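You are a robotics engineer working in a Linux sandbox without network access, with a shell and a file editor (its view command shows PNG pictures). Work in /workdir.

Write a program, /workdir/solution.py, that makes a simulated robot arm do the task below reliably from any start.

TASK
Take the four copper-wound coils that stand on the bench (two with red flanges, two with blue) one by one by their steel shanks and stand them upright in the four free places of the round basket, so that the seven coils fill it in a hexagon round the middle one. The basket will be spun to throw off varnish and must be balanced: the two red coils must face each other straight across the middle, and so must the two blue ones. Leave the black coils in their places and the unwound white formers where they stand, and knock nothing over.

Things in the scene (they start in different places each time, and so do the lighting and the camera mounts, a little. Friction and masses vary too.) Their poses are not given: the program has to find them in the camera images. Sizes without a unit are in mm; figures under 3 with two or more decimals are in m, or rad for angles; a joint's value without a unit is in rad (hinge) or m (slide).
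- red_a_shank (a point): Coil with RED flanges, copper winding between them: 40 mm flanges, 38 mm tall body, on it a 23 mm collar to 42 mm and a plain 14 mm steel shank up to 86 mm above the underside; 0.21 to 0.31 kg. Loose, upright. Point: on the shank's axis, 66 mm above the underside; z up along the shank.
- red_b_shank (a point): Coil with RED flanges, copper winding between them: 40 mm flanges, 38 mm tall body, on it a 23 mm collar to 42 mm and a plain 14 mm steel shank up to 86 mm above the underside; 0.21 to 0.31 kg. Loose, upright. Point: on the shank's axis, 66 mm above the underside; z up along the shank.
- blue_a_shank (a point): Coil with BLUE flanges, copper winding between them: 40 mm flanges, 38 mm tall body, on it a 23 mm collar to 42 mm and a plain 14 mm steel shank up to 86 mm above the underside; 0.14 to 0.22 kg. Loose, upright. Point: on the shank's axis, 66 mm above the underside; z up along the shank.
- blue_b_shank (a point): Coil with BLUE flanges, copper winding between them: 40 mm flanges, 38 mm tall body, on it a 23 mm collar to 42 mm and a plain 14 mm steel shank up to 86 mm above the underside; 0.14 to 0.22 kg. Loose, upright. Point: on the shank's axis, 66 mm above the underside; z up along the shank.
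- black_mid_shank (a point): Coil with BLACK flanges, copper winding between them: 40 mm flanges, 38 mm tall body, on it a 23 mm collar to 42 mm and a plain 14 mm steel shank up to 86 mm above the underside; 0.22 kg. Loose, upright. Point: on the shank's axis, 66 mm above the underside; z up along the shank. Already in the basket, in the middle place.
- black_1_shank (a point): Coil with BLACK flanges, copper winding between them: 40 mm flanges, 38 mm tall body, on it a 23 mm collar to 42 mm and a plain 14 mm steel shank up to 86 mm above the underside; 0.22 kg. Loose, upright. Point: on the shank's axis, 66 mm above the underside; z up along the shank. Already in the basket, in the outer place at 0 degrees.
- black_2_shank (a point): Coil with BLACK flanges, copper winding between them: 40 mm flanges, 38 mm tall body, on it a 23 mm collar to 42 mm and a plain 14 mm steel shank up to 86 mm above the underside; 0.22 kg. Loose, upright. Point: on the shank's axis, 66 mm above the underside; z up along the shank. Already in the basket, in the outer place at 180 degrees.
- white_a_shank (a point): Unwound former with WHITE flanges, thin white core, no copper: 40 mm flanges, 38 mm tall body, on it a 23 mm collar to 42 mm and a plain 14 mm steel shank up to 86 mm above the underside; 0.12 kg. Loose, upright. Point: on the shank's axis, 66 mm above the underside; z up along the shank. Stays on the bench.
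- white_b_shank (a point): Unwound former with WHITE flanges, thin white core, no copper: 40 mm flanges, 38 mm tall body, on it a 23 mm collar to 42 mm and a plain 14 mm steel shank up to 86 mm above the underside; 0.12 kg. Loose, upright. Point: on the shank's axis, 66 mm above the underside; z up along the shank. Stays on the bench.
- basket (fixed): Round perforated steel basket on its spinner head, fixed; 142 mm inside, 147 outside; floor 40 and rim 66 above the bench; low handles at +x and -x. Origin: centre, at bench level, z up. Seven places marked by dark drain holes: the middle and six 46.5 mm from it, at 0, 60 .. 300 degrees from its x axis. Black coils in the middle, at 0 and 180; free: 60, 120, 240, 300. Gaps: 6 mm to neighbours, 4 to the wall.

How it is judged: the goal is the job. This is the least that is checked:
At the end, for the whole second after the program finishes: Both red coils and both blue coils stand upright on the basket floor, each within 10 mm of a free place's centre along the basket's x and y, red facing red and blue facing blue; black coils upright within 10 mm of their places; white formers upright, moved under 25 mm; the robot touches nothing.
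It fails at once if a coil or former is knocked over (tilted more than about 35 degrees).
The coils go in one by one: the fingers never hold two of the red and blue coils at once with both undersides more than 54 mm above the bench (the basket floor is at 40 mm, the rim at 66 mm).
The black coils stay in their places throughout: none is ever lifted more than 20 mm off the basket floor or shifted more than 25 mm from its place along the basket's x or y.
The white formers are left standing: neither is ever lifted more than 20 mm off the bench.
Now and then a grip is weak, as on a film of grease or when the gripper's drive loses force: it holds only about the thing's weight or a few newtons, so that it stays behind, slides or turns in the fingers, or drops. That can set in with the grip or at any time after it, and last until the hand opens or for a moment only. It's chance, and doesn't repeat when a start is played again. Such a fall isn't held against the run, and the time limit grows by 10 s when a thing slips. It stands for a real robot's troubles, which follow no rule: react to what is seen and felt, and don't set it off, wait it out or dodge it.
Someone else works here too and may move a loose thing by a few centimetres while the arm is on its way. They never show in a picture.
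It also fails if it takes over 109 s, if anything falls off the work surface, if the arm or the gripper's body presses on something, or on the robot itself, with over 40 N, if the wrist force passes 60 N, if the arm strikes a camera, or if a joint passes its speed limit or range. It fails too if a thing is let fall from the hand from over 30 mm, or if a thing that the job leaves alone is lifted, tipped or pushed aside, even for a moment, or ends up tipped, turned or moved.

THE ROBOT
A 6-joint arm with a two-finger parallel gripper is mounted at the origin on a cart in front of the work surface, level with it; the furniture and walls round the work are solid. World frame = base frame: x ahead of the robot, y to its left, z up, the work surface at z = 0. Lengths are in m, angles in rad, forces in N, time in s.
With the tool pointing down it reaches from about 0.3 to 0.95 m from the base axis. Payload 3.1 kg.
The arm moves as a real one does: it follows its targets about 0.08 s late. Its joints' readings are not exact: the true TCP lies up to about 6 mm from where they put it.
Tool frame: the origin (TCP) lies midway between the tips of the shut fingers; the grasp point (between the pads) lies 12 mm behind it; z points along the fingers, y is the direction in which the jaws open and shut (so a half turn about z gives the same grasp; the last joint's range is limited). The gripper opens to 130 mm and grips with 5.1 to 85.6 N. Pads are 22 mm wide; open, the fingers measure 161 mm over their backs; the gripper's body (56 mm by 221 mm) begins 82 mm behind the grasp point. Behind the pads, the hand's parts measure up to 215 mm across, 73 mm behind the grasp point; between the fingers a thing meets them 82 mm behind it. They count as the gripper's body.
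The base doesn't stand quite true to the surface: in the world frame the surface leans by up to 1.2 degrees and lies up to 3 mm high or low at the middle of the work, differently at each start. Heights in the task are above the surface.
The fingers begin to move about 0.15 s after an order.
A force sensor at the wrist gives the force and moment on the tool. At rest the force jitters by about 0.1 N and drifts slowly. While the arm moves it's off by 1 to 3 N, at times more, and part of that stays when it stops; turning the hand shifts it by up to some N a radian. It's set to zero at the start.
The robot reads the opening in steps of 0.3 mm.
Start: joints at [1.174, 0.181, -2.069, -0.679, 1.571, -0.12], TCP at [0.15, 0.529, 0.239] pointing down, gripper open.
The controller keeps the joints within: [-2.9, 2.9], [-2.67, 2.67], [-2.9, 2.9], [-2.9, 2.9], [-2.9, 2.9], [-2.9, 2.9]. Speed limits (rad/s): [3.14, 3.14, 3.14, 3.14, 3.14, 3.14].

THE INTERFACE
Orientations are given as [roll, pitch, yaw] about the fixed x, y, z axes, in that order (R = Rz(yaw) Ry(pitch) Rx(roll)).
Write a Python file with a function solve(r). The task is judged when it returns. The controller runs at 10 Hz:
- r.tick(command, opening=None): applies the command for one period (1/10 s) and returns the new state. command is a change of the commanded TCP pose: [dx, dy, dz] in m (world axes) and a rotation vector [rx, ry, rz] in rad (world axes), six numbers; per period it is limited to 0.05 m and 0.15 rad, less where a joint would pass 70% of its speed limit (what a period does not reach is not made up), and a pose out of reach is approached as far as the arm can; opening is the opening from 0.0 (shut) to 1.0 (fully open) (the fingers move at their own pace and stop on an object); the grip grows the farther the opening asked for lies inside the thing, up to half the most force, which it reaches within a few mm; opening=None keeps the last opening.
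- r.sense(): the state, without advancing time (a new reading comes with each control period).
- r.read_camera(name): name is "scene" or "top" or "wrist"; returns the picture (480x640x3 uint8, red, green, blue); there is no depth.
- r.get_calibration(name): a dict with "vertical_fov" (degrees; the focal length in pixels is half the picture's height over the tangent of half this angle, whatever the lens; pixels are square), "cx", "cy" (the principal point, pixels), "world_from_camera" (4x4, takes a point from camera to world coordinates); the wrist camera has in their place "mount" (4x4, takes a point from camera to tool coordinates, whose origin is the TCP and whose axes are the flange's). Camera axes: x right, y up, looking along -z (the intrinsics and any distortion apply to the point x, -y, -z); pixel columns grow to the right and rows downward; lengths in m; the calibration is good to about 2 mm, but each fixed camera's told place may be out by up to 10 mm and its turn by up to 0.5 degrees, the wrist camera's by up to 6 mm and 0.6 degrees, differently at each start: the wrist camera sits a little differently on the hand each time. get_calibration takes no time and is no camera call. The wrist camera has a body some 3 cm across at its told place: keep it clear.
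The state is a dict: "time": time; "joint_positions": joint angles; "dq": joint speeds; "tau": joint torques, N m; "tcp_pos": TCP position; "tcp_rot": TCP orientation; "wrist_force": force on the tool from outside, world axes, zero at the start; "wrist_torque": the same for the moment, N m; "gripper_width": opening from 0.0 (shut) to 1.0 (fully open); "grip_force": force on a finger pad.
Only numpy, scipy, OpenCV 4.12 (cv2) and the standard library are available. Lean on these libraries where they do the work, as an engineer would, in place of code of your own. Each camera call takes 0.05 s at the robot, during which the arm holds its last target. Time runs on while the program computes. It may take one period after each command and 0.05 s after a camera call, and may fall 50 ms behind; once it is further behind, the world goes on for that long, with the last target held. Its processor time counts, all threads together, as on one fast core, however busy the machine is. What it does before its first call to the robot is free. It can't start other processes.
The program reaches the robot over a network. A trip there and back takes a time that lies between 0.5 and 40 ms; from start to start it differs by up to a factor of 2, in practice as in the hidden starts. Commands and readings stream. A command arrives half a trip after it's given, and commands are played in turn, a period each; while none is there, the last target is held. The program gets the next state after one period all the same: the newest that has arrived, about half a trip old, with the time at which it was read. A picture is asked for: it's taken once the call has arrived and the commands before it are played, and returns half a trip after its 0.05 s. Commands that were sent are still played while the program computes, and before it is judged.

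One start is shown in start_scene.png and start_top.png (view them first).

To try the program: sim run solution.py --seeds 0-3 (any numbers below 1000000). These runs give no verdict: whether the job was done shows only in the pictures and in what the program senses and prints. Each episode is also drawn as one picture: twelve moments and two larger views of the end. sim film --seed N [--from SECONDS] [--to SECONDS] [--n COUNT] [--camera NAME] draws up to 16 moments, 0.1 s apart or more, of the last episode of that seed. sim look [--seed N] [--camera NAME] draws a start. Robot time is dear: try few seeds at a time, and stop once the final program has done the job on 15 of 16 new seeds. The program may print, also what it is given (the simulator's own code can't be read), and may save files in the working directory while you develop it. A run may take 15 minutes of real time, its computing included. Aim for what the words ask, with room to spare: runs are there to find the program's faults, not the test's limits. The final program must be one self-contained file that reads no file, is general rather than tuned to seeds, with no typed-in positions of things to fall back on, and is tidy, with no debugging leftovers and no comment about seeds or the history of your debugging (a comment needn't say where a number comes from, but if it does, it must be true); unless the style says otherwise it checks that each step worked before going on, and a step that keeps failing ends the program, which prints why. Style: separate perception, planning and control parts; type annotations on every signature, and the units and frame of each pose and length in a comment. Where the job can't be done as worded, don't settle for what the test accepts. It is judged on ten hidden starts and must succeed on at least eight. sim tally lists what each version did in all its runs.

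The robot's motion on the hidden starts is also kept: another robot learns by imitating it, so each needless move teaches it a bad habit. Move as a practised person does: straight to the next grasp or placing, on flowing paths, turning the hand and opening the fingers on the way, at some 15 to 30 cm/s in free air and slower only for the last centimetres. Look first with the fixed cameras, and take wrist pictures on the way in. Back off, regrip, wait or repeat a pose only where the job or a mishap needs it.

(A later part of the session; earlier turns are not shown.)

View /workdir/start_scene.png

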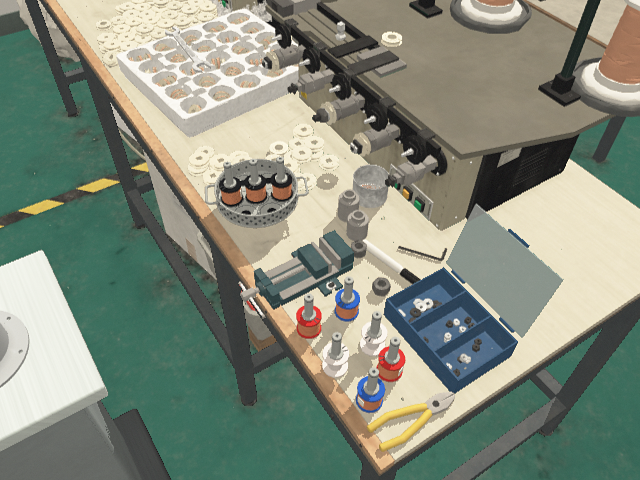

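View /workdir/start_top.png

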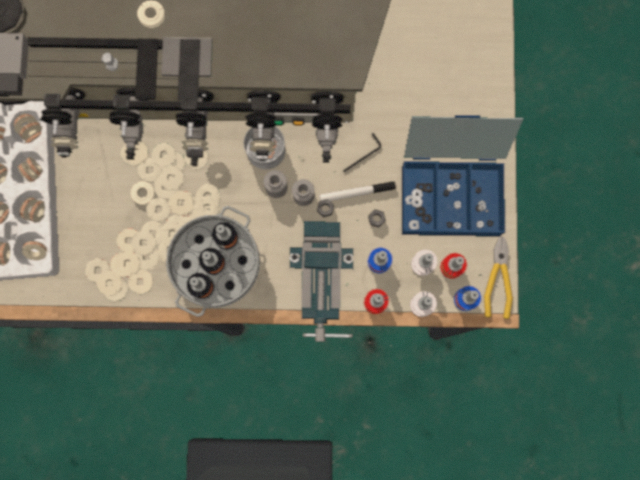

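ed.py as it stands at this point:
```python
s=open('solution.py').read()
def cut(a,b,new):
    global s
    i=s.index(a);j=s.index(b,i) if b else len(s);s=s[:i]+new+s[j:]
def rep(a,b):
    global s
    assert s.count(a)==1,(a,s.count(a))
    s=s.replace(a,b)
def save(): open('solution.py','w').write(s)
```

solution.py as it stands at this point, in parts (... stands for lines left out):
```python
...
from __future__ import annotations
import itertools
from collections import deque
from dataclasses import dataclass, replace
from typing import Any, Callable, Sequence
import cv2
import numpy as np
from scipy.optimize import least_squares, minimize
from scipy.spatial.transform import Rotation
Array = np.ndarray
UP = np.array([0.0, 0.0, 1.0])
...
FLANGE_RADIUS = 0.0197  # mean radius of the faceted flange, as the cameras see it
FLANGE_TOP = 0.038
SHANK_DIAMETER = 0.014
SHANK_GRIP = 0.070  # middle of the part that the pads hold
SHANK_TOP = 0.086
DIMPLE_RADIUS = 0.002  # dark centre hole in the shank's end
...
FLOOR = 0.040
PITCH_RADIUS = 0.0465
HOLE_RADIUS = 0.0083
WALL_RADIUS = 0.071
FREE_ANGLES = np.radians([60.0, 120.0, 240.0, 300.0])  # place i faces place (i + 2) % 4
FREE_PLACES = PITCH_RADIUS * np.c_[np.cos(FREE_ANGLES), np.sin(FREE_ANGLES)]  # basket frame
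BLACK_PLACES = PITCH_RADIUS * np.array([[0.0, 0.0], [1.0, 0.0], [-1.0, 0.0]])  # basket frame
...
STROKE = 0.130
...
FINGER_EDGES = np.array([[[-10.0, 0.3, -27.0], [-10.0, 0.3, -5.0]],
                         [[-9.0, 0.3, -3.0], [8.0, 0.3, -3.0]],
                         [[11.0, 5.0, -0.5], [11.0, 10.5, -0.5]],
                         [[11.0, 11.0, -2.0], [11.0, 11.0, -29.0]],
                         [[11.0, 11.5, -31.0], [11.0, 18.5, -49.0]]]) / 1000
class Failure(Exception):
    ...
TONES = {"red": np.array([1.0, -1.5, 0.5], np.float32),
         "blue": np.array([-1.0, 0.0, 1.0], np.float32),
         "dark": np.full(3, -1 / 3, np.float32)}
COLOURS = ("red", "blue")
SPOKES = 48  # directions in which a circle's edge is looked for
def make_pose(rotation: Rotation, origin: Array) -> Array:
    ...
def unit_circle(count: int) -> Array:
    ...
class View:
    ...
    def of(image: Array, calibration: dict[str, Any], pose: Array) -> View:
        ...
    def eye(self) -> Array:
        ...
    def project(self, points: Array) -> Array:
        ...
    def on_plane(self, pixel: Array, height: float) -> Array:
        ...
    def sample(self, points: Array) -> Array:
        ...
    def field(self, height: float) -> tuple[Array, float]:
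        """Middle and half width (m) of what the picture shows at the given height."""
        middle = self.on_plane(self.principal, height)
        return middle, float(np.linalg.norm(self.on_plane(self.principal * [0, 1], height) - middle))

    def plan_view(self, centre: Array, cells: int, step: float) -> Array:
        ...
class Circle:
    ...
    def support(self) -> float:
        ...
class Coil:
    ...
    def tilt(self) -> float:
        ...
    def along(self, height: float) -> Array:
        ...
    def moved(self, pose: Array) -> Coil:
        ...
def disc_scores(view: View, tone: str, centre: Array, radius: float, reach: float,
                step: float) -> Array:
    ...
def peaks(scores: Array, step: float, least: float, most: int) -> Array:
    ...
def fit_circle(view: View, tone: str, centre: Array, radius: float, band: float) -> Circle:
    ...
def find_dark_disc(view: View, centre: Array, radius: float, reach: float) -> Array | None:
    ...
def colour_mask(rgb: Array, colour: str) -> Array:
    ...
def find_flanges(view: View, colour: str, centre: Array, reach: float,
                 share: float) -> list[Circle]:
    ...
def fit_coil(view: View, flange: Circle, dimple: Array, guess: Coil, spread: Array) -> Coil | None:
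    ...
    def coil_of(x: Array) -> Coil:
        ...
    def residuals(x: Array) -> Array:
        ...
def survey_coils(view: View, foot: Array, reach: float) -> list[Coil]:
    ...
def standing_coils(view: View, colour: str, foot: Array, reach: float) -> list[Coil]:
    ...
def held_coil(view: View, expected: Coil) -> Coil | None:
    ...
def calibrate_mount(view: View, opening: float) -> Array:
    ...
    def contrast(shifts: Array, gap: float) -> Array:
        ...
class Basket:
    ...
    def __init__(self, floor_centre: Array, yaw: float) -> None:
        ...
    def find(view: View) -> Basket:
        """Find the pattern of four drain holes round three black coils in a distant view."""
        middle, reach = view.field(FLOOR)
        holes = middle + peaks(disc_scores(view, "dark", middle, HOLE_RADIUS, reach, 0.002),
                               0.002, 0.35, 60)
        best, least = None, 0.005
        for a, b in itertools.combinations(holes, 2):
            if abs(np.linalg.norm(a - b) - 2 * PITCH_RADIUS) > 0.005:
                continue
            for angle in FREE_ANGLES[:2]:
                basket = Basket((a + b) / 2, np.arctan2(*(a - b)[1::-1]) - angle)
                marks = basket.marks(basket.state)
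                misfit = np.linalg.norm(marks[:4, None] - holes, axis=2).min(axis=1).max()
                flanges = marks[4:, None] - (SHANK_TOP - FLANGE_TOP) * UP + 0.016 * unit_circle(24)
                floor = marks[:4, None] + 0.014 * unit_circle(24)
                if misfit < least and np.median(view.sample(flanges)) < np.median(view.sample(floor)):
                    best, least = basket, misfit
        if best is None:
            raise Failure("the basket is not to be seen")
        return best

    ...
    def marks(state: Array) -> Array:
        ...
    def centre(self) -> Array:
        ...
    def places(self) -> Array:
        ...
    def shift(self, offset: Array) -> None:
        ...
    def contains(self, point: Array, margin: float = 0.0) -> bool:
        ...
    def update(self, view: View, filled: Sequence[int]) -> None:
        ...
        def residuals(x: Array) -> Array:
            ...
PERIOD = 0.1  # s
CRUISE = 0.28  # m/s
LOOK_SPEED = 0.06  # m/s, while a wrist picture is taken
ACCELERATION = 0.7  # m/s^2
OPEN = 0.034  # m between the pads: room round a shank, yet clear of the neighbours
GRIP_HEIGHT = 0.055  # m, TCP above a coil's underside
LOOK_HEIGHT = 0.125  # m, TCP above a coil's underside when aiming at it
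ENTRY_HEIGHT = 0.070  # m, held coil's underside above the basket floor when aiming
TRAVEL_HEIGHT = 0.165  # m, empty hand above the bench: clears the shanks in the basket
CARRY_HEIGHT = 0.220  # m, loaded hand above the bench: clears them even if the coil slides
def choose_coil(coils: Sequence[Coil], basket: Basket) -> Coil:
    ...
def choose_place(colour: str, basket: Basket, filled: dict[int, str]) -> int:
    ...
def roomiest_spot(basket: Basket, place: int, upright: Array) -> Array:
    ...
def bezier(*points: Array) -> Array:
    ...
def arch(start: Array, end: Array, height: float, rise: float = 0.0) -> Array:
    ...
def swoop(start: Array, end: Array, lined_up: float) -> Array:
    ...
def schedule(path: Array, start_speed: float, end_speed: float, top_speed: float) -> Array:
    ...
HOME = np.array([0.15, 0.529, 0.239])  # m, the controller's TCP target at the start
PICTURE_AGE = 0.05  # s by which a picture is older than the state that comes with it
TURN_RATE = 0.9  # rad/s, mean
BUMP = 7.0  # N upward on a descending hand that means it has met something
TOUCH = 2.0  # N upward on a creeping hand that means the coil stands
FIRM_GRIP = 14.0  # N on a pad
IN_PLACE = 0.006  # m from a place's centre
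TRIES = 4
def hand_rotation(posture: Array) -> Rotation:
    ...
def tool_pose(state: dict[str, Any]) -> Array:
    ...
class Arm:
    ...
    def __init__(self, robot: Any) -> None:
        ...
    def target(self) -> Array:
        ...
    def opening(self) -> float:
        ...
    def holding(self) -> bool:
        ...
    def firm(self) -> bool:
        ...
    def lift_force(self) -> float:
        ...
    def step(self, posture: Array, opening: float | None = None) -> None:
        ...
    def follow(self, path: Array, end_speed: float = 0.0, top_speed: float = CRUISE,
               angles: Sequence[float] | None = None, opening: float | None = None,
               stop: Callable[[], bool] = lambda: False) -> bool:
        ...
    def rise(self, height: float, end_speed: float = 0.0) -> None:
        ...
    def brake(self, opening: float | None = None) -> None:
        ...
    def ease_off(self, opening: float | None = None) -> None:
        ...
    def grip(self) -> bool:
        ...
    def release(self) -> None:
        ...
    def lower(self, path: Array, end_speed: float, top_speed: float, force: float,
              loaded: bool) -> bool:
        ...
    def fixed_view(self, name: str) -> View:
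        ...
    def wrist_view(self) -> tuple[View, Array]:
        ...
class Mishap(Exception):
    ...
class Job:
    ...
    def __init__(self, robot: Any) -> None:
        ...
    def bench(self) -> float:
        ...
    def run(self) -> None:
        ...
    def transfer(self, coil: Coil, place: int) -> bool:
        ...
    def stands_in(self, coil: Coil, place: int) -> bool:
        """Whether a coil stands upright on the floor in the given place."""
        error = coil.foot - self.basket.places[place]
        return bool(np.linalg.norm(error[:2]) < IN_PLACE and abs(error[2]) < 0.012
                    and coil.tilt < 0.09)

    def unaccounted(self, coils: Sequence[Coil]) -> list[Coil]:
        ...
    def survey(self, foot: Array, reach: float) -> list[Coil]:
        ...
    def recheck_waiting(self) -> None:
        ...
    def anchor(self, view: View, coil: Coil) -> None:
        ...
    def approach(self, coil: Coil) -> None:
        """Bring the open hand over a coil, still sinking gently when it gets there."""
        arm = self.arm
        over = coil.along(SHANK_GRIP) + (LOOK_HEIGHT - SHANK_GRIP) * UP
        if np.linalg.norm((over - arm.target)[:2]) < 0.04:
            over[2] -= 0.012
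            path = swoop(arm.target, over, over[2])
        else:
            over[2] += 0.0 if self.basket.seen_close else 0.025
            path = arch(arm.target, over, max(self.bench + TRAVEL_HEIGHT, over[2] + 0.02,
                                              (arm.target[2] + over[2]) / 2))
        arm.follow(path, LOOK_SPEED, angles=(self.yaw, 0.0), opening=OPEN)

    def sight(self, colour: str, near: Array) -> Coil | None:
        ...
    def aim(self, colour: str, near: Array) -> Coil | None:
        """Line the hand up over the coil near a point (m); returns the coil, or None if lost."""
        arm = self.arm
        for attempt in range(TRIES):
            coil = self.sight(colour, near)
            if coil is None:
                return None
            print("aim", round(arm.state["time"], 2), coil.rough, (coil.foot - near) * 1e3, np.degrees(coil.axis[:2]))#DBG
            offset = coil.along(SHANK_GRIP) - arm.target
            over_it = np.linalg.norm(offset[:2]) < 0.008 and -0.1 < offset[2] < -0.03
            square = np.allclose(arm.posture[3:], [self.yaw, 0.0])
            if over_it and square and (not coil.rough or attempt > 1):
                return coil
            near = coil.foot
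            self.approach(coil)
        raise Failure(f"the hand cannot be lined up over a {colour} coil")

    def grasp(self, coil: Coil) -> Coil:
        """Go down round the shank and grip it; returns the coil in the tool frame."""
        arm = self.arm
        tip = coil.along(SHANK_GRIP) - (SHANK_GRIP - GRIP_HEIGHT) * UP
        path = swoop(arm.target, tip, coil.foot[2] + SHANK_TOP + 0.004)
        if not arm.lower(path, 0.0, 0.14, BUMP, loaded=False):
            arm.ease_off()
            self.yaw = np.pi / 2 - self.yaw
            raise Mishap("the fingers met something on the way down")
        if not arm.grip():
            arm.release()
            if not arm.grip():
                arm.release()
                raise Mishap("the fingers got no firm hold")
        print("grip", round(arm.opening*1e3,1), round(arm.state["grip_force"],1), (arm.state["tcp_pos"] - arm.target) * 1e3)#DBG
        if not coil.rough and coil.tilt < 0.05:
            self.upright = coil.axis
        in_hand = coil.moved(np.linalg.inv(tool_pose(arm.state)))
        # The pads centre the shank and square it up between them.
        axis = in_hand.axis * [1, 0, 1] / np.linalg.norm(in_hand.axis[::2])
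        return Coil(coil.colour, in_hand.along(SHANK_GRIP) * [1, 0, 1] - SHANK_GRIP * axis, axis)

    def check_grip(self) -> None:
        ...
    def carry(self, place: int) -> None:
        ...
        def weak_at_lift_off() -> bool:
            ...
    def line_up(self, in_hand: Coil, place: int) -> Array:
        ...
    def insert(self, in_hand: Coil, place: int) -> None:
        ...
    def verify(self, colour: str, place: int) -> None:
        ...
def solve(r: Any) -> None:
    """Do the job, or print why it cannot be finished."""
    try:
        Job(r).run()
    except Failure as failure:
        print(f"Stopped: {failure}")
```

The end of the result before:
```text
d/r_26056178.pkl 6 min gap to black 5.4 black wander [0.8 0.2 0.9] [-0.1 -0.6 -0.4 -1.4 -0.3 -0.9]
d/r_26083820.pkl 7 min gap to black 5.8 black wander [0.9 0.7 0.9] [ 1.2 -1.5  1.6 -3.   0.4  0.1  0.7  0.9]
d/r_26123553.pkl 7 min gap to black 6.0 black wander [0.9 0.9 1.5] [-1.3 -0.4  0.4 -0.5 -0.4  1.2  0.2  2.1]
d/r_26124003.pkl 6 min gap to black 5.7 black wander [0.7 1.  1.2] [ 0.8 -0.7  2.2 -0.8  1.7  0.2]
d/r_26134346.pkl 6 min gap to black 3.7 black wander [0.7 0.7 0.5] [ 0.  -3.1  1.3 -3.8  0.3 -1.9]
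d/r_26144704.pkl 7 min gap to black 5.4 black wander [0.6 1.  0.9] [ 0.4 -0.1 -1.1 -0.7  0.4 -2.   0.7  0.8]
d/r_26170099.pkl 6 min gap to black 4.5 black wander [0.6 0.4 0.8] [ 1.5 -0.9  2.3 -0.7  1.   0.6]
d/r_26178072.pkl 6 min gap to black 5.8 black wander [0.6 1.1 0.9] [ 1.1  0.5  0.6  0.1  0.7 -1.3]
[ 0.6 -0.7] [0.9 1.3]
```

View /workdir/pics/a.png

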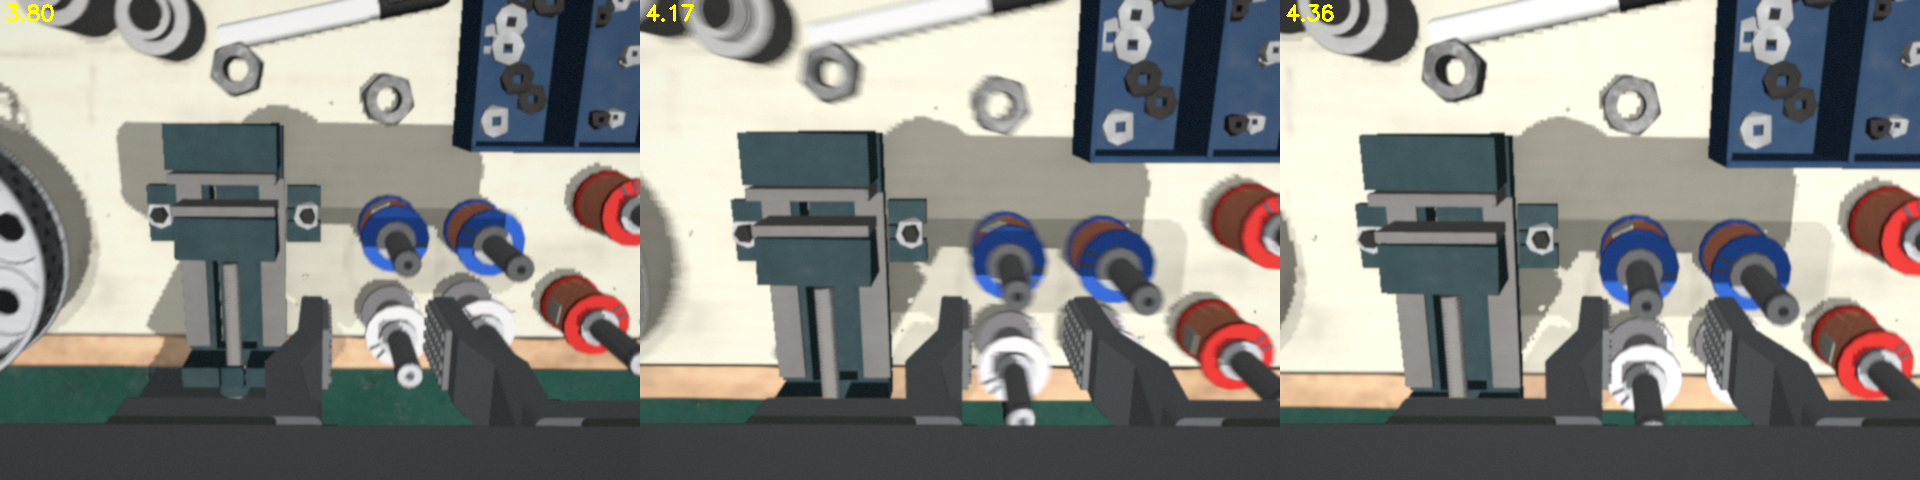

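```bash
cd /workdir; python3 - <<'E'
from ed import *
cut("            offset = coil.along(SHANK_GRIP) - arm.target","            near = coil.foot\n",'''            headroom = arm.target[2] - coil.along(SHANK_TOP)[2]
            aside = np.linalg.norm((coil.along(SHANK_GRIP) - arm.target)[:2])
            over_it = headroom < 0.08 and aside < 0.25 * headroom \\
                and np.allclose(arm.posture[3:], [self.yaw, 0.0])
            # A tilted coil, or one whose shank is not made out, has to be seen twice alike.
            plain = not coil.rough and coil.tilt < UPRIGHT
            if over_it and (plain or (attempt > 0 and np.linalg.norm(coil.foot - near) < 0.005)):
                return coil
''')
rep("coil.tilt < 0.09)","coil.tilt < UPRIGHT)")
rep("TRIES = 4\n","UPRIGHT = 0.09  # rad, most tilt of a coil that stands\nTRIES = 4\n")
rep('''            over[2] -= 0.012
            path = swoop(arm.target, over, over[2])
''','''            over[2] -= 0.012
            path = swoop(arm.target, over, over[2] + 0.010)
''')
rep("coil.foot[2] + SHANK_TOP + 0.004)","coil.foot[2] + SHANK_TOP + 0.008)")
rep('''        Job(r).run()
''','''        Job(r).run()
        print("Done: all four coils were seen standing in their places.")
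''')
save()
E
cp solution.py dbg_solution.py; grep -v '#DBG' dbg_solution.py > solution.py; awk 'length>100{print FILENAME": "FNR}' solution.py; python3 -m pyflakes solution.py; sed -n '/^# =* planning/,$p' solution.py
```

```text
solution.py: 115
solution.py: 374
solution.py: 458
solution.py: 473
solution.py: 675
solution.py: 882
solution.py: 910
# ========================================================================== planning

PERIOD = 0.1  # s
CRUISE = 0.28  # m/s
LOOK_SPEED = 0.06  # m/s, while a wrist picture is taken
ACCELERATION = 0.7  # m/s^2

OPEN = 0.034  # m between the pads: room round a shank, yet clear of the neighbours
GRIP_HEIGHT = 0.055  # m, TCP above a coil's underside
LOOK_HEIGHT = 0.125  # m, TCP above a coil's underside when aiming at it
ENTRY_HEIGHT = 0.070  # m, held coil's underside above the basket floor when aiming
TRAVEL_HEIGHT = 0.165  # m, empty hand above the bench: clears the shanks in the basket
CARRY_HEIGHT = 0.220  # m, loaded hand above the bench: clears them even if the coil slides


def choose_coil(coils: Sequence[Coil], basket: Basket) -> Coil:
    """The coil nearest the basket, so that none is carried over one still to be fetched."""
    return min(coils, key=lambda coil: np.linalg.norm(coil.foot - basket.centre))


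def choose_place(colour: str, basket: Basket, filled: dict[int, str]) -> int:
    """The place facing a coil's twin, or else the unused one from which most of the basket shows."""
    for place, other in filled.items():
        if other == colour:
            return (place + 2) % 4
    unused = [i for i in range(4) if i not in filled and (i + 2) % 4 not in filled]
    return min(unused, key=lambda i: basket.places[i, 0])


def roomiest_spot(basket: Basket, place: int, upright: Array) -> Array:
    """The point (m) of a place that leaves the widest gaps; `upright` is a standing coil's axis."""
    centre = basket.places[place]
    spots = centre + np.concatenate([r * unit_circle(16) for r in (0.0, 0.0005, 0.001, 0.0015)])
    feet = basket.marks(basket.state)
    feet[4:] -= SHANK_TOP * upright
    others = np.delete(feet, place, axis=0)
    gaps = np.linalg.norm(spots[:, None, :2] - others[:, :2], axis=2).min(axis=1) - 2 * FLANGE_RADIUS
    wall = WALL_RADIUS - FLANGE_RADIUS - np.linalg.norm(spots - basket.centre, axis=1)
    # Brushing the wall is harmless, so its gap may be the smaller one.
    room = np.minimum(gaps, wall + 0.002) - 0.2 * np.linalg.norm(spots - centre, axis=1)
    spot = spots[room.argmax()]
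    return spot - ((spot - basket.centre) @ upright) * UP


def bezier(*points: Array) -> Array:
    """Points along the Bezier curve with the given control points (m)."""
    t = np.linspace(0, 1, 40)[:, None, None]
    curve = np.broadcast_to(np.array(points), (len(t), len(points), 3))
    while curve.shape[1] > 1:
        curve = curve[:, :-1] * (1 - t) + curve[:, 1:] * t
    return curve[:, 0]


def arch(start: Array, end: Array, height: float, rise: float = 0.0) -> Array:
    """Path (m) straight up by `rise`, over at the level `height` and down onto `end`."""
    lift = np.append(start[:2], min(start[2] + rise, max(height, start[2])))
    first, last = np.append(start[:2], max(height, start[2])), np.append(end[:2], height)
    span = np.linalg.norm(last - first)
    bend = (last - first) * min(0.5, 0.09 / max(span, 1e-6))
    return np.r_[start[None], bezier(lift, first, first + bend), bezier(last - bend, last, end)]


def swoop(start: Array, end: Array, lined_up: float) -> Array:
    """Path (m) downward that is straight above `end` from the level `lined_up` on."""
    over = np.append(end[:2], np.clip(lined_up, end[2], max(start[2], end[2])))
    sag = 0.35 * (over[2] - start[2]) * UP
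    return np.r_[bezier(start, start + sag, over - sag, over), end[None]]


def schedule(path: Array, start_speed: float, end_speed: float, top_speed: float) -> Array:
    """One point (m) per period along a path, within the speed (m/s) and acceleration limits."""
    length = np.r_[0, np.cumsum(np.linalg.norm(np.diff(path, axis=0), axis=1))]
    if length[-1] < 1e-4:
        return path[-1:]
    s = np.linspace(0, length[-1], max(int(length[-1] / 0.003), 8))
    points = np.column_stack([np.interp(s, length, axis) for axis in path.T])
    curvature = np.linalg.norm(np.gradient(np.gradient(points, s, axis=0), s, axis=0), axis=1)
    limit = np.minimum(top_speed ** 2, 1.5 * ACCELERATION / (curvature + 1e-6))
    limit = np.maximum(limit, start_speed ** 2 - 2 * ACCELERATION * s)
    limit[0], limit[-1] = start_speed ** 2, end_speed ** 2
    speed = np.sqrt((limit + 2 * ACCELERATION * np.abs(s[:, None] - s)).min(axis=1))
    time = np.r_[0, np.cumsum(2 * np.diff(s) / (speed[1:] + speed[:-1]))]
    ticks = np.linspace(0, time[-1], max(round(time[-1] / PERIOD), 1) + 1)[1:]
    return np.column_stack([np.interp(ticks, time, axis) for axis in points.T])


# =========================================================================== control

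HOME = np.array([0.15, 0.529, 0.239])  # m, the controller's TCP target at the start
PICTURE_AGE = 0.05  # s by which a picture is older than the state that comes with it
TURN_RATE = 0.9  # rad/s, mean
BUMP = 7.0  # N upward on a descending hand that means it has met something
TOUCH = 2.0  # N upward on a creeping hand that means the coil stands
FIRM_GRIP = 14.0  # N on a pad
IN_PLACE = 0.006  # m from a place's centre
UPRIGHT = 0.09  # rad, most tilt of a coil that stands
TRIES = 4


def hand_rotation(posture: Array) -> Rotation:
    """Orientation of the tool for a posture."""
    return Rotation.from_euler("xyz", [np.pi, posture[4], posture[3]])


def tool_pose(state: dict[str, Any]) -> Array:
    """Pose of the tool as the robot reports it."""
    return make_pose(Rotation.from_euler("xyz", state["tcp_rot"]), state["tcp_pos"])


class Arm:
    """Streams paths to the robot and takes pictures that know where they were taken."""

    def __init__(self, robot: Any) -> None:
        self.robot = robot
        self.state: dict[str, Any] = robot.sense()
        self.posture = np.r_[HOME, self.state["tcp_rot"][2], 0.0]
        self.velocity = np.zeros(3)  # m/s
        self.sent = HOME  # m, the last position commanded
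        self.trim = np.zeros(3)  # m, added to the target to cancel the servo's sideways error
        self.recent_forces: deque[float] = deque([0.0], maxlen=7)  # N, upward
        self.plumb_periods = 0  # for how long the hand has been going gently straight down
        self.lens: dict[str, Any] = robot.get_calibration("wrist")
        self.mount = np.array(self.lens["mount"])  # tool from camera

    @property
    def target(self) -> Array:
        """Where the TCP is meant to be (m)."""
        return self.posture[:3].copy()

    @property
    def opening(self) -> float:
        """Distance between the pads (m)."""
        return self.state["gripper_width"] * STROKE

    @property
    def holding(self) -> bool:
        """Whether the pads are a shank's width apart."""
        return abs(self.opening - SHANK_DIAMETER) < 0.004

    @property
    def firm(self) -> bool:
        """Whether the pads hold a shank with a good force."""
        return self.holding and self.state["grip_force"] > FIRM_GRIP

    @property
    def lift_force(self) -> float:
        """Upward force on the hand (N)."""
        return float(self.state["wrist_force"][2])

    def step(self, posture: Array, opening: float | None = None) -> None:
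        """Command a posture, and an opening (m), for one period."""
        turn = (hand_rotation(posture) * hand_rotation(self.posture).inv()).as_rotvec()
        command = posture[:3] + self.trim
        self.state = self.robot.tick(np.r_[command - self.sent, turn].tolist(),
                                     None if opening is None else opening / STROKE)
        self.recent_forces.append(self.lift_force)
        self.velocity = (posture[:3] - self.posture[:3]) / PERIOD
        plumb = np.linalg.norm(self.velocity[:2]) < 0.015 and -0.13 < self.velocity[2] < 0
        self.plumb_periods = self.plumb_periods + 1 if plumb else 0
        if self.plumb_periods > 3:
            # The arm runs about one period behind its targets.
            error = self.posture[:2] - self.state["tcp_pos"][:2]
            self.trim[:2] = np.clip(self.trim[:2] + 0.25 * error, -0.003, 0.003)
        elif np.linalg.norm(self.velocity) > 0.15:
            self.trim *= 0.8
        self.posture, self.sent = posture, command

    def follow(self, path: Array, end_speed: float = 0.0, top_speed: float = CRUISE,
               angles: Sequence[float] | None = None, opening: float | None = None,
               stop: Callable[[], bool] = lambda: False) -> bool:
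        """Run along a path (m), turning to `angles` (yaw, pitch); False if `stop` ended it."""
        points = schedule(path, np.linalg.norm(self.velocity), end_speed, top_speed)
        start = self.posture[3:]
        turn = np.zeros(2) if angles is None else np.array(angles) - start
        periods = max(int(np.abs(turn).max() / (TURN_RATE * PERIOD)) + 1, len(points))
        if periods > len(points):
            even = np.linspace(0, len(points), periods + 1)[1:]
            points = np.column_stack([np.interp(even, np.arange(len(points) + 1), axis)
                                      for axis in np.r_[path[:1], points].T])
        for share, point in zip(np.linspace(0, 1, len(points) + 1)[1:], points):
            self.step(np.r_[point, start + turn * share ** 2 * (3 - 2 * share)], opening)
            if stop():
                return False
        return True

    def rise(self, height: float, end_speed: float = 0.0) -> None:
        """Go straight up to a level (m), unless already above it."""
        if height > self.target[2]:
            self.follow(np.array([self.target, np.append(self.target[:2], height)]), end_speed)

    def brake(self, opening: float | None = None) -> None:
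        """Come to rest along the present heading, ordering an opening (m) meanwhile."""
        velocity = self.velocity
        for share in (0.6, 0.25, 0.0):
            self.step(self.posture + np.r_[share * PERIOD * velocity, 0, 0], opening)

    def ease_off(self, opening: float | None = None) -> None:
        """Stop pressing down: take the target back to the height the hand has reached."""
        height = self.state["tcp_pos"][2] + 0.0005
        self.step(np.r_[self.posture[:2], height, self.posture[3:]], opening)
        self.velocity = np.zeros(3)

    def grip(self) -> bool:
        """Shut the fingers; whether they hold a shank firmly."""
        for _ in range(6):
            self.step(self.posture, 0.0)
            if self.firm:
                return True
        return False

    def release(self) -> None:
        """Open the fingers, holding still until they are clear of a shank."""
        for _ in range(15):
            self.step(self.posture, OPEN)
            if self.opening > OPEN - 0.010:
                return
        raise Failure("the fingers do not open")

    def lower(self, path: Array, end_speed: float, top_speed: float, force: float,
              loaded: bool) -> bool:
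        """Descend a path (m); False if `force` (N) pushed back or a `loaded` hand lost its coil."""
        limit = np.median(self.recent_forces) + force
        return self.follow(path, end_speed, top_speed,
                           stop=lambda: self.lift_force > limit or (loaded and not self.holding))

    def fixed_view(self, name: str) -> View:
        """A picture from a fixed camera."""
        calibration = self.robot.get_calibration(name)
        return View.of(self.robot.read_camera(name), calibration, calibration["world_from_camera"])

    def wrist_view(self) -> tuple[View, Array]:
        """A wrist picture and the tool's pose when it was taken."""
        before = self.robot.sense()
        image = self.robot.read_camera("wrist")
        after = self.state = self.robot.sense()
        back = min(PICTURE_AGE / max(after["time"] - before["time"], 1e-3), 1.0)
        first, second = (Rotation.from_euler("xyz", s["tcp_rot"]) for s in (before, after))
        tool = make_pose(Rotation.from_rotvec(back * (first * second.inv()).as_rotvec()) * second,
                         (1 - back) * np.array(after["tcp_pos"]) + back * np.array(before["tcp_pos"]))
        return View.of(image, self.lens, tool @ self.mount), tool


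class Mishap(Exception):
    """A pick or placing went wrong and left the coil somewhere under the open hand."""


class Job:
    """The sequence of picks and placings, with a check after each step."""

    def __init__(self, robot: Any) -> None:
        self.arm = Arm(robot)
        top = self.arm.fixed_view("top")
        fingers = View.of(robot.read_camera("wrist"), self.arm.lens, self.arm.mount)
        self.arm.mount = calibrate_mount(fingers, self.arm.opening)
        self.basket = Basket.find(top)
        self.top_centre = self.basket.centre.copy()  # m, the basket as the top camera puts it
        middle, reach = top.field(FLANGE_TOP)
        self.waiting = survey_coils(top, middle - FLANGE_TOP * UP, reach)
        self.filled: dict[int, str] = {}  # place -> colour
        self.upright = UP  # axis of a standing coil: the bench is not quite level
        self.yaw = 0.0  # rad, of the hand when it picks
        if sorted(coil.colour for coil in self.waiting) != ["blue", "blue", "red", "red"]:
            raise Failure("two red and two blue coils are not to be seen on the bench")

    @property
    def bench(self) -> float:
        """Height of the bench (m)."""
        return self.basket.centre[2] - FLOOR

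    def run(self) -> None:
        """Move all four coils; if one has fallen over on the bench, go on with the others."""
        lost = []
        while self.waiting:
            coil = choose_coil(self.waiting, self.basket)
            self.waiting = [other for other in self.waiting if other is not coil]
            if not self.transfer(coil, choose_place(coil.colour, self.basket, self.filled)):
                lost.append(coil.colour)
        self.arm.brake()
        if lost:
            raise Failure(f"fallen over or out of sight: {' and '.join(lost)} coil")

    def transfer(self, coil: Coil, place: int) -> bool:
        """Bring one coil to its place, starting afresh after a mishap; False if it is lost."""
        colour, near = coil.colour, coil.foot
        self.yaw = 0.0
        self.approach(coil)
        for _ in range(TRIES):
            found = self.aim(colour, near)
            if found is None:
                if self.basket.contains(near, 0.04):
                    raise Failure(f"a {colour} coil fell at the basket and is not standing")
                return False
            try:
                if not self.stands_in(found, place):
                    in_hand = self.grasp(found)
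                    self.carry(place)
                    self.insert(in_hand, place)
                    self.verify(colour, place)
                self.filled[place] = colour
                return True
            except Mishap as mishap:
                print(f"{self.arm.state['time']:.1f} s, {colour} coil: {mishap}")
                near = np.append(self.arm.target[:2], self.bench)
                near[2] += FLOOR if self.basket.contains(near) else 0.0
                self.arm.rise(near[2] + LOOK_HEIGHT)
        raise Failure(f"a {colour} coil could not be placed in {TRIES} tries")

    def stands_in(self, coil: Coil, place: int) -> bool:
        """Whether a coil stands upright on the floor in the given place."""
        error = coil.foot - self.basket.places[place]
        return bool(np.linalg.norm(error[:2]) < IN_PLACE and abs(error[2]) < 0.012
                    and coil.tilt < UPRIGHT)

    def unaccounted(self, coils: Sequence[Coil]) -> list[Coil]:
        """Those of the coils that are neither already placed nor waiting their turn."""
        known = [(colour, self.basket.places[place]) for place, colour in self.filled.items()]
        known += [(other.colour, other.foot) for other in self.waiting]
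        return [coil for coil in coils
                if not any(colour == coil.colour and np.linalg.norm((coil.foot - foot)[:2]) < 0.02
                           for colour, foot in known)]

    def survey(self, foot: Array, reach: float) -> list[Coil]:
        """Coils that the top camera shows outside the basket within `reach` of `foot` (m)."""
        error = self.basket.centre - self.top_centre
        seen = survey_coils(self.arm.fixed_view("top"), np.append((foot - error)[:2], 0.0), reach)
        coils = [replace(coil, foot=coil.foot + error) for coil in seen]
        return [coil for coil in coils if not self.basket.contains(coil.foot)]

    def recheck_waiting(self) -> None:
        """Note where the waiting coils stand now, in case someone has moved one."""
        if self.waiting:
            feet = np.array([coil.foot for coil in self.waiting])
            seen = self.survey(feet.mean(axis=0), np.ptp(feet, axis=0).max() + 0.06)
            if sorted(c.colour for c in seen) == sorted(c.colour for c in self.waiting):
                self.waiting = seen

    def anchor(self, view: View, coil: Coil) -> None:
        """Take the top camera's error out of its findings, by the coils a wrist view shows too."""
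        offsets = [min((seen.foot - other.foot for other in [coil, *self.waiting]
                        if other.colour == colour), key=np.linalg.norm)
                   for colour in COLOURS for seen in standing_coils(view, colour, coil.foot, 0.1)
                   if not seen.rough]
        if len(offsets) > 1:
            offset = np.median(offsets, axis=0)
            self.basket.shift(offset)
            self.waiting = [replace(other, foot=other.foot + offset) for other in self.waiting]

    def approach(self, coil: Coil) -> None:
        """Bring the open hand over a coil, still sinking gently when it gets there."""
        arm = self.arm
        over = coil.along(SHANK_GRIP) + (LOOK_HEIGHT - SHANK_GRIP) * UP
        if np.linalg.norm((over - arm.target)[:2]) < 0.04:
            over[2] -= 0.012
            path = swoop(arm.target, over, over[2] + 0.010)
        else:
            over[2] += 0.0 if self.basket.seen_close else 0.025
            path = arch(arm.target, over, max(self.bench + TRAVEL_HEIGHT, over[2] + 0.02,
                                              (arm.target[2] + over[2]) / 2))
        arm.follow(path, LOOK_SPEED, angles=(self.yaw, 0.0), opening=OPEN)

    def sight(self, colour: str, near: Array) -> Coil | None:
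        """Find the coil near a point (m): from here, from farther off, then with the top camera."""
        arm = self.arm
        for back_off in (None, np.array([-0.04, 0.0, 0.20])):
            if back_off is not None:
                vantage = near + back_off
                arm.follow(arch(arm.target, vantage, vantage[2]), angles=(0.0, 0.0))
            view, _ = arm.wrist_view()
            if len(self.waiting) == 3 and np.array_equal(self.basket.centre, self.top_centre):
                self.anchor(view, Coil(colour, near, UP))
            seen = self.unaccounted(standing_coils(view, colour, near, 0.1))
            if seen:
                return seen[0]
        aside = self.basket.centre + [-0.08, 0.14, CARRY_HEIGHT - FLOOR]
        arm.follow(arch(arm.target, aside, aside[2]))
        seen = [coil for coil in self.unaccounted(self.survey(near, 0.3)) if coil.colour == colour]
        return min(seen, key=lambda coil: np.linalg.norm(coil.foot - near), default=None)

    def aim(self, colour: str, near: Array) -> Coil | None:
        """Line the hand up over the coil near a point (m); returns the coil, or None if lost."""
        arm = self.arm
        for attempt in range(TRIES):
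            coil = self.sight(colour, near)
            if coil is None:
                return None
            headroom = arm.target[2] - coil.along(SHANK_TOP)[2]
            aside = np.linalg.norm((coil.along(SHANK_GRIP) - arm.target)[:2])
            over_it = headroom < 0.08 and aside < 0.25 * headroom \
                and np.allclose(arm.posture[3:], [self.yaw, 0.0])
            # A tilted coil, or one whose shank is not made out, has to be seen twice alike.
            plain = not coil.rough and coil.tilt < UPRIGHT
            if over_it and (plain or (attempt > 0 and np.linalg.norm(coil.foot - near) < 0.005)):
                return coil
            near = coil.foot
            self.approach(coil)
        raise Failure(f"the hand cannot be lined up over a {colour} coil")

    def grasp(self, coil: Coil) -> Coil:
        """Go down round the shank and grip it; returns the coil in the tool frame."""
        arm = self.arm
        tip = coil.along(SHANK_GRIP) - (SHANK_GRIP - GRIP_HEIGHT) * UP
        path = swoop(arm.target, tip, coil.foot[2] + SHANK_TOP + 0.008)
        if not arm.lower(path, 0.0, 0.14, BUMP, loaded=False):
            arm.ease_off()
            self.yaw = np.pi / 2 - self.yaw
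            raise Mishap("the fingers met something on the way down")
        if not arm.grip():
            arm.release()
            if not arm.grip():
                arm.release()
                raise Mishap("the fingers got no firm hold")
        if not coil.rough and coil.tilt < 0.05:
            self.upright = coil.axis
        in_hand = coil.moved(np.linalg.inv(tool_pose(arm.state)))
        # The pads centre the shank and square it up between them.
        axis = in_hand.axis * [1, 0, 1] / np.linalg.norm(in_hand.axis[::2])
        return Coil(coil.colour, in_hand.along(SHANK_GRIP) * [1, 0, 1] - SHANK_GRIP * axis, axis)

    def check_grip(self) -> None:
        """Stop and open the hand if the coil has slipped out of it."""
        if not self.arm.holding:
            self.arm.brake(OPEN)
            raise Mishap("it slipped out of the fingers")

    def carry(self, place: int) -> None:
        """Lift the coil clear of its neighbours and bring it over its place."""
        arm = self.arm
        above = ENTRY_HEIGHT + (0.0 if self.basket.seen_close else 0.028)
        over = self.basket.places[place] + (above + GRIP_HEIGHT) * UP
        start = arm.target

        def weak_at_lift_off() -> bool:
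            """Whether the grip has gone weak while the coil can still be put straight back."""
            return not arm.firm and np.linalg.norm((arm.target - start)[:2]) < 0.006

        if not arm.follow(arch(start, over, self.bench + CARRY_HEIGHT, 0.075), LOOK_SPEED,
                          angles=(0.0, 0.0), stop=lambda: not arm.holding or weak_at_lift_off()):
            self.check_grip()
            arm.brake()
            arm.lower(swoop(arm.target, start, start[2] + 0.045), 0.0, 0.08, BUMP, loaded=True)
            arm.ease_off(OPEN)
            arm.release()
            raise Mishap("the grip went weak, so it was put back")

    def line_up(self, in_hand: Coil, place: int) -> Array:
        """Hold the coil upright over its place; returns the TCP (m) at which it will stand there."""
        arm = self.arm
        for attempt in range(TRIES):
            view, tool = arm.wrist_view()
            self.check_grip()
            self.basket.update(view, list(self.filled))
            seen = held_coil(view, in_hand.moved(tool))
            if not self.basket.seen_close or (seen is None and attempt == 0):
                arm.rise(arm.target[2] + 0.012)
                continue
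            held = in_hand if seen is None else seen.moved(np.linalg.inv(tool))
            lean = hand_rotation(arm.posture).apply(held.axis)[0] - self.upright[0]
            turned = abs(lean) > 0.05
            posture = arm.posture - [0, 0, 0, 0, lean if turned else 0.0]
            goal = roomiest_spot(self.basket, place, self.upright) \
                - hand_rotation(posture).apply(held.foot)
            if not turned and np.linalg.norm((goal - arm.target)[:2]) < 0.006:
                return goal
            over = goal + (ENTRY_HEIGHT - 0.01) * UP
            arm.follow(swoop(arm.target, over, goal[2] + SHANK_TOP), LOOK_SPEED, angles=posture[3:])
        raise Failure(f"the {in_hand.colour} coil cannot be lined up with its place")

    def insert(self, in_hand: Coil, place: int) -> None:
        """Stand the held coil on the floor of its place and let go."""
        arm = self.arm
        for _ in range(TRIES):
            goal = self.line_up(in_hand, place)
            among_flanges, just_above = goal + 0.035 * UP, goal + 0.002 * UP
            if arm.lower(swoop(arm.target, among_flanges, goal[2] + 0.048), 0.07, 0.12, BUMP, True) \
                    and arm.lower(np.array([among_flanges, just_above]), 0.012, 0.07, BUMP, True):
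                arm.lower(np.array([just_above, goal - 0.006 * UP]), 0.011, 0.011, TOUCH, True)
            # The rim and the neighbours' flanges would have stopped the coil higher than this.
            if not arm.holding or arm.state["tcp_pos"][2] < goal[2] + 0.018:
                arm.ease_off(OPEN)
                self.recheck_waiting()
                arm.release()
                return
            print(f"{arm.state['time']:.1f} s, {in_hand.colour} coil: stopped short of the floor")
            arm.ease_off()
            arm.rise(goal[2] + ENTRY_HEIGHT + 0.01)
        raise Failure(f"the {in_hand.colour} coil does not go into its place")

    def verify(self, colour: str, place: int) -> None:
        """Rise out of the basket and see on the way that the coil stands in its place."""
        centre = self.basket.places[place]
        self.arm.rise(centre[2] + 0.11, 0.1)
        view, _ = self.arm.wrist_view()
        self.basket.update(view, [*self.filled, place])
        if not any(self.stands_in(coil, place)
                   for coil in standing_coils(view, colour, centre, 0.02)):
            raise Mishap("it is not standing in its place")


def solve(r: Any) -> None:
    """Do the job, or print why it cannot be finished."""
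    try:
        Job(r).run()
        print("Done: all four coils were seen standing in their places.")
    except Failure as failure:
        print(f"Stopped: {failure}")
```

```bash
cd /workdir; python3 - <<'E'
from ed import *
rep('''            if len(self.waiting) == 3 and np.array_equal(self.basket.centre, self.top_centre):
''','''            if not self.anchored:
''')
rep('''        self.yaw = 0.0  # rad, of''','''        self.anchored = False  # whether a wrist view has corrected the top camera's findings
        self.yaw = 0.0  # rad, of''')
rep('''standing_coils(view, colour, coil.foot, 0.1)
                   if not seen.rough]
''','''standing_coils(view, colour, coil.foot, 0.17)]
        offsets = [offset for offset in offsets if np.linalg.norm(offset) < 0.035]
        self.anchored = True
''')
rep('''        return middle, float(np.linalg.norm(self.on_plane(self.principal * [0, 1], height) - middle))''','''        edge = self.on_plane(self.principal * [0, 1], height)
        return middle, float(np.linalg.norm(edge - middle))''')
rep('''                if misfit < least and np.median(view.sample(flanges)) < np.median(view.sample(floor)):''','''                black = np.median(view.sample(flanges)) < np.median(view.sample(floor))
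                if black and misfit < least:''')
rep("or else the unused one from which most of the basket shows.","or else the unused one with the best view of the basket.")
rep('''    gaps = np.linalg.norm(spots[:, None, :2] - others[:, :2], axis=2).min(axis=1) - 2 * FLANGE_RADIUS
''','''    nearest = np.linalg.norm(spots[:, None, :2] - others[:, :2], axis=2).min(axis=1)
    gaps = nearest - 2 * FLANGE_RADIUS
''')
rep('''        first, second = (Rotation.from_euler("xyz", s["tcp_rot"]) for s in (before, after))
        tool = make_pose(Rotation.from_rotvec(back * (first * second.inv()).as_rotvec()) * second,
                         (1 - back) * np.array(after["tcp_pos"]) + back * np.array(before["tcp_pos"]))
''','''        weights = np.array([back, 1 - back])
        turn = Rotation.from_euler("xyz", [before["tcp_rot"], after["tcp_rot"]]).mean(weights)
        tool = make_pose(turn, weights @ np.array([before["tcp_pos"], after["tcp_pos"]]))
''')
rep("returns the TCP (m) at which it will stand there.","returns the TCP (m) at which it will stand.")
rep('''            if arm.lower(swoop(arm.target, among_flanges, goal[2] + 0.048), 0.07, 0.12, BUMP, True) \\
                    and arm.lower(np.array([among_flanges, just_above]), 0.012, 0.07, BUMP, True):
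                arm.lower(np.array([just_above, goal - 0.006 * UP]), 0.011, 0.011, TOUCH, True)
''','''            stages = (  # path, end speed and top speed (m/s), force that stops it (N)
                (swoop(arm.target, among_flanges, goal[2] + 0.048), 0.07, 0.12, BUMP),
                (np.array([among_flanges, just_above]), 0.012, 0.07, BUMP),
                (np.array([just_above, goal - 0.006 * UP]), 0.011, 0.011, TOUCH))
            for stage in stages:
                if not arm.lower(*stage, loaded=True):
                    break
''')
rep("The coil nearest the basket, so that none is carried over one still to be fetched.","The coil nearest the basket, which clears the way for the others.")
rep('''        """Bring the open hand over a coil, still''','''        """Bring the open hand over a coil, still''')
rep('''class Job:''','''class Job:''')
rep('''class Mishap(Exception):''','''# =========================================================================== the job

class Mishap(Exception):''')
save()
E
awk 'length>100{print FILENAME": "FNR}' solution.py
cat > t8.py <<'E'
from solution import *
import pickle,glob,time,sys
np.set_printoptions(precision=1,suppress=True,linewidth=200)
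class R:
    def __init__(s,f): s.cal,s.log,s.pics=pickle.load(open(f,'rb'));s.i=0
    def sense(s): return s.pics[0][2]
    def get_calibration(s,n): return s.cal[n]
    def read_camera(s,n): s.i+=1; return s.pics[s.i-1][1]
for f in sorted(glob.glob('d/r_*')):
    r=R(f);j=Job(r);c=choose_coil(j.waiting,j.basket);j.waiting=[o for o in j.waiting if o is not c]
    p=r.pics[2];v=View.of(p[1],r.cal['wrist'],tool_pose(p[3])@j.arm.mount);t=time.time();j.anchor(v,c);t=time.time()-t;a=j.basket.centre-j.top_centre
    p=[p for p in r.pics if p[3]['grip_force']>1][0];j.basket.update(View.of(p[1],r.cal['wrist'],tool_pose(p[3])@j.arm.mount),[])
    print(f,round(t,3),a*1e3,(j.basket.centre-j.top_centre-a)*1e3,j.basket.seen_close)
E
python3 t8.py
for s in $(seq 200 239); do sim look --seed $s --camera top; done | awk '{print $2}' > tops.txt; for s in $(seq 200 239); do sim look --seed $s --camera wrist; done | awk '{print $2}' > wrists.txt
cat > t9.py <<'E'
from solution import *
import pickle
np.set_printoptions(precision=1,suppress=True,linewidth=200)
cal=pickle.load(open('d/r_26056178.pkl','rb'))[0]
for a,b in zip(open('tops.txt').read().split(),open('wrists.txt').read().split()):
    v=View.of(cv2.imread(a)[...,::-1],cal['top'],cal['top']['world_from_camera']);m,r=v.field(.038);B=Basket.find(v)
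    o=[]
    for col in COLOURS:
        for fl in find_flanges(v,col,m,r,.3): o.append(f"{col[0]}{fl.support:.2f}/{colour_mask(v.sample(fl.centre+.016*unit_circle(36)[None]),col).mean():.2f}")
    c=cal['wrist'];M=calibrate_mount(View.of(cv2.imread(b)[...,::-1],c,c['mount']),.13);d=(M-c['mount'])[:3,3]*1e3
    print(B.centre[:2]*1e3,round((np.degrees(B.state[3])+90)%180-90),o,len(survey_coils(v,m-.038*UP,r)),d,round(np.linalg.norm(d),1))
E
python3 t9.py
```

```text
d/r_24741725.pkl 0.033 [  9.6 -17.4  -2.9] [ 1.1  3.6 -0.1] True
d/r_24768085.pkl 0.036 [-2.2 -0.8 -0.3] [-1.3 -1.3  1.7] True
d/r_24799538.pkl 0.022 [-4.5 -6.8 -3.8] [-1.8  1.8  2.8] True
d/r_25020978.pkl 0.024 [ 2.9  3.9 -5.7] [0.3 3.  2.2] True
d/r_25028423.pkl 0.027 [ 12.5 -10.7   2.2] [-2.7  7.3 -1.3] True
d/r_25028776.pkl 0.027 [ 1.8 -1.7  1. ] [0.7 2.4 1.1] True
d/r_25030306.pkl 0.038 [ 4.5 -6.2 -6.3] [-1.7  5.   7.2] True
d/r_25085696.pkl 0.039 [-1.  -4.6 -4.2] [-0.3  2.1  6.7] True
d/r_25127913.pkl 0.042 [4.6 0.2 0.4] [-2.9  2.3 -1.5] True
d/r_25448882.pkl 0.024 [ 3.4  3.6 -4.9] [-0.4  3.5  1.5] True
d/r_25449249.pkl 0.025 [ 3.8 -8.9 -1.3] [-1.6  3.7  2.1] True
d/r_25450566.pkl 0.03 [  3.7 -13.5   1.6] [-2.4  5.8 -2.3] True
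d/r_25478471.pkl 0.027 [14.7 -5.6 -3.8] [1.1 1.5 2.6] True
d/r_25634082.pkl 0.028 [4.9 7.  3.4] [ 0.7  1.7 -5. ] True
d/r_25702569.pkl 0.03 [ -5.5 -15.4   1.9] [-2.   1.7 -3.7] True
d/r_25959659.pkl 0.041 [ 7.3 -2.4 -2.5] [-2.   3.7 -0.7] True
d/r_26056178.pkl 0.029 [ -6.5 -10.9   5.5] [-3.   2.   2.1] True
d/r_26083820.pkl 0.028 [12.9 -0.1 -3.7] [ 2.2  6.7 -1.9] True
d/r_26123553.pkl 0.029 [  2.  -24.1  -3.4] [-1.3  4.8  2.6] True
d/r_26124003.pkl 0.029 [ 4.4 -4.9 -3.5] [-1.4  2.5 -0.2] True
d/r_26134346.pkl 0.037 [ 7.   2.9 -4.2] [1.3 5.  1.7] True
d/r_26144704.pkl 0.034 [ 3.4 -3.3 -4.1] [1.2 1.3 4. ] True
d/r_26170099.pkl 0.032 [-4.6 -8.9 -1.2] [ 2.8  3.3 -3.7] True
d/r_26178072.pkl 0.033 [ 9.8 -1.   2.1] [-1.2  4.3 -2.3] True
[531.5  33.8] -24 ['r1.00/1.00', 'r0.94/0.86', 'b0.98/0.94', 'b0.96/1.00', 'b0.35/0.36'] 4 [-0.4  0.3  1.4] 1.5
[546.5  25.8] 5 ['r0.96/1.00', 'r0.88/0.94', 'b1.00/0.97', 'b0.96/0.86', 'b0.33/0.33'] 4 [ 1.8  0.7 -2.2] 3.0
[529.5  30.8] 13 ['r1.00/1.00', 'r1.00/1.00', 'b1.00/1.00', 'b1.00/0.86'] 4 [ 5.7  1.8 -1.3] 6.1
[557.5  13.8] -18 ['r0.92/0.86', 'r0.85/0.83', 'b0.88/1.00', 'b0.83/1.00'] 4 [ 2.8 -1.3 -5.8] 6.6
[539.5  36.8] -19 ['r0.81/1.00', 'r0.94/0.83', 'b0.85/1.00', 'b0.98/0.92'] 4 [ 2.1  0.8 -0.9] 2.4
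[570.5 -14.2] -21 ['r0.90/0.89', 'r0.81/0.92', 'b0.81/1.00', 'b0.90/1.00'] 4 [-3.2  2.6  2.5] 4.9
[541.5  25.8] -12 ['r0.90/0.97', 'r0.92/0.86', 'b1.00/1.00', 'b0.90/1.00'] 4 [-0.7 -0.3 -1.6] 1.8
[511.5   1.8] 7 ['r1.00/0.83', 'r0.92/0.89', 'b1.00/1.00', 'b1.00/1.00'] 4 [-3.4  3.4  0.5] 4.9
[582.5  20.8] 3 ['r1.00/1.00', 'r0.94/0.89', 'b0.92/1.00', 'b0.94/0.94'] 4 [-0.7 -3.   3.1] 4.4
[501.5   6.8] -33 ['r1.00/0.89', 'r0.98/0.83', 'b0.98/1.00', 'b1.00/1.00'] 4 [1.3 0.5 3.3] 3.6
[556.5  43.8] 9 ['r0.92/0.89', 'r0.92/0.83', 'b0.92/1.00', 'b0.92/0.97', 'b0.33/0.39'] 4 [ 5.  -4.2 -0.2] 6.5
[528.5  11.8] 9 ['r0.96/1.00', 'r0.81/0.94', 'b1.00/1.00', 'b1.00/0.92'] 4 [-0.   1.2 -2.3] 2.6
[561.5 -18.2] 20 ['r0.92/0.86', 'r0.88/0.86', 'b0.90/0.94', 'b0.90/0.86'] 4 [7.1 2.3 2.5] 7.8
[553.5   9.8] -8 ['r0.90/0.92', 'r1.00/0.97', 'b1.00/1.00', 'b1.00/0.86'] 4 [ 2.6 -1.1  1.2] 3.1
[498.5  -5.2] 29 ['r0.90/1.00', 'r0.94/1.00', 'b0.96/0.86', 'b0.96/0.83'] 4 [-0.1 -1.7 -1.7] 2.4
[583.5   4.8] 23 ['r0.98/1.00', 'r0.88/0.92', 'b1.00/0.89', 'b1.00/0.83'] 4 [ 1.6  0.2 -3.8] 4.1
[579.5   5.8] 6 ['r0.90/1.00', 'r0.94/0.92', 'b1.00/1.00', 'b0.92/1.00', 'b0.40/0.44'] 4 [-1.4 -3.3 -3.6] 5.1
[571.5  43.8] 10 ['r0.92/0.97', 'r1.00/0.89', 'b0.88/1.00', 'b0.90/1.00'] 4 [ 3.4 -2.4 -1.3] 4.4
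[567.5  18.8] 11 ['r0.85/1.00', 'r0.94/0.92', 'b1.00/1.00', 'b0.98/0.86', 'b0.48/0.28'] 4 [ 0.8 -3.3 -1.5] 3.7
[556.5  13.8] 35 ['r0.90/0.89', 'r0.96/0.86', 'b0.92/1.00', 'b0.94/0.92'] 4 [ 1.1 -1.2  1.9] 2.5
[547.5 -11.2] 30 ['r0.90/1.00', 'r0.88/0.89', 'b0.98/0.86', 'b0.98/0.83'] 4 [ 0.   3.8 -1.4] 4.0
[525.5  16.8] 13 ['r0.81/1.00', 'r0.83/0.94', 'b1.00/1.00', 'b0.92/1.00'] 4 [-1.3  0.4  1.1] 1.7
[524.5  36.8] 26 ['r0.96/0.97', 'r0.92/0.92', 'b0.94/1.00', 'b1.00/0.86'] 4 [ 4.6 -4.3  2.5] 6.8
[542.5  -2.2] -12 ['r0.88/1.00', 'r0.94/1.00', 'b0.92/1.00', 'b0.92/1.00'] 4 [ 4.6 -1.5 -2.4] 5.4
[526.5 -16.2] -26 ['r1.00/0.92', 'r1.00/0.89', 'b1.00/1.00', 'b0.98/0.89'] 4 [ 5.1 -4.7 -1.2] 7.0
[535.5   5.8] -18 ['r0.94/0.89', 'r0.92/0.89', 'b0.98/1.00', 'b0.98/0.86', 'b0.35/0.33'] 4 [ 4.8 -3.8  1.2] 6.3
[553.5   4.8] 22 ['r0.92/1.00', 'r0.92/0.89', 'b0.94/0.86', 'b0.92/0.94'] 4 [ 4.6 -0.  -4. ] 6.1
[520.5  30.8] -8 ['r1.00/1.00', 'r0.98/0.92', 'b1.00/1.00', 'b0.96/0.83'] 4 [ 2.9 -3.3  0.1] 4.4
[552.5  -6.2] -17 ['r0.96/1.00', 'r0.88/0.92', 'b0.98/0.86', 'b0.96/0.83'] 4 [-2.3  2.5  4.4] 5.5
[551.5  32.8] -12 ['r0.92/0.92', 'r0.85/1.00', 'b0.92/0.86', 'b0.94/0.86'] 4 [ 4.8 -4.6 -1.5] 6.8
[514.5  23.8] 35 ['r1.00/1.00', 'r0.85/1.00', 'b0.85/1.00', 'b0.96/0.86'] 4 [5.1 1.8 3.4] 6.4
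[522.5  44.8] -6 ['r0.83/1.00', 'r0.85/1.00', 'b1.00/1.00', 'b0.98/0.94'] 4 [-0.1  0.5  4.9] 4.9
[539.5  19.8] -17 ['r0.88/0.92', 'r0.75/1.00', 'b1.00/1.00', 'b0.96/1.00', 'b0.48/0.42'] 4 [ 3.8 -3.3 -4. ] 6.4
[511.5  -0.2] -2 ['r0.90/1.00', 'r0.90/0.86', 'b0.92/1.00', 'b0.96/0.89'] 4 [ 3.2 -0.2 -3.8] 5.0
[545.5  18.8] -12 ['r0.83/0.94', 'r0.94/0.86', 'b0.96/1.00', 'b0.94/1.00'] 4 [-1.9 -3.7 -5. ] 6.6
[528.5   4.8] -29 ['r0.75/1.00', 'r0.88/0.92', 'b0.96/0.89', 'b0.92/0.86'] 4 [1.9 4.2 1. ] 4.7
[535.5  -3.2] 18 ['r1.00/0.89', 'r1.00/0.83', 'b1.00/1.00', 'b1.00/0.92', 'b0.42/0.42'] 4 [ 4.9 -3.4  3.4] 6.9
[522.5   8.8] 20 ['r0.90/1.00', 'r0.94/0.86', 'b1.00/1.00', 'b0.96/0.92'] 4 [ 4.1 -0.9  2. ] 4.6
[513.5  58.8] 6 ['r0.83/1.00', 'r0.81/1.00', 'b0.81/1.00', 'b0.96/0.97'] 4 [ 1.7 -2.3 -4.4] 5.2
[511.5   6.8] -7 ['r1.00/1.00', 'r0.96/0.86', 'b1.00/1.00', 'b0.98/1.00', 'b0.35/0.39'] 4 [ 4.6 -0.4  4. ] 6.1
```

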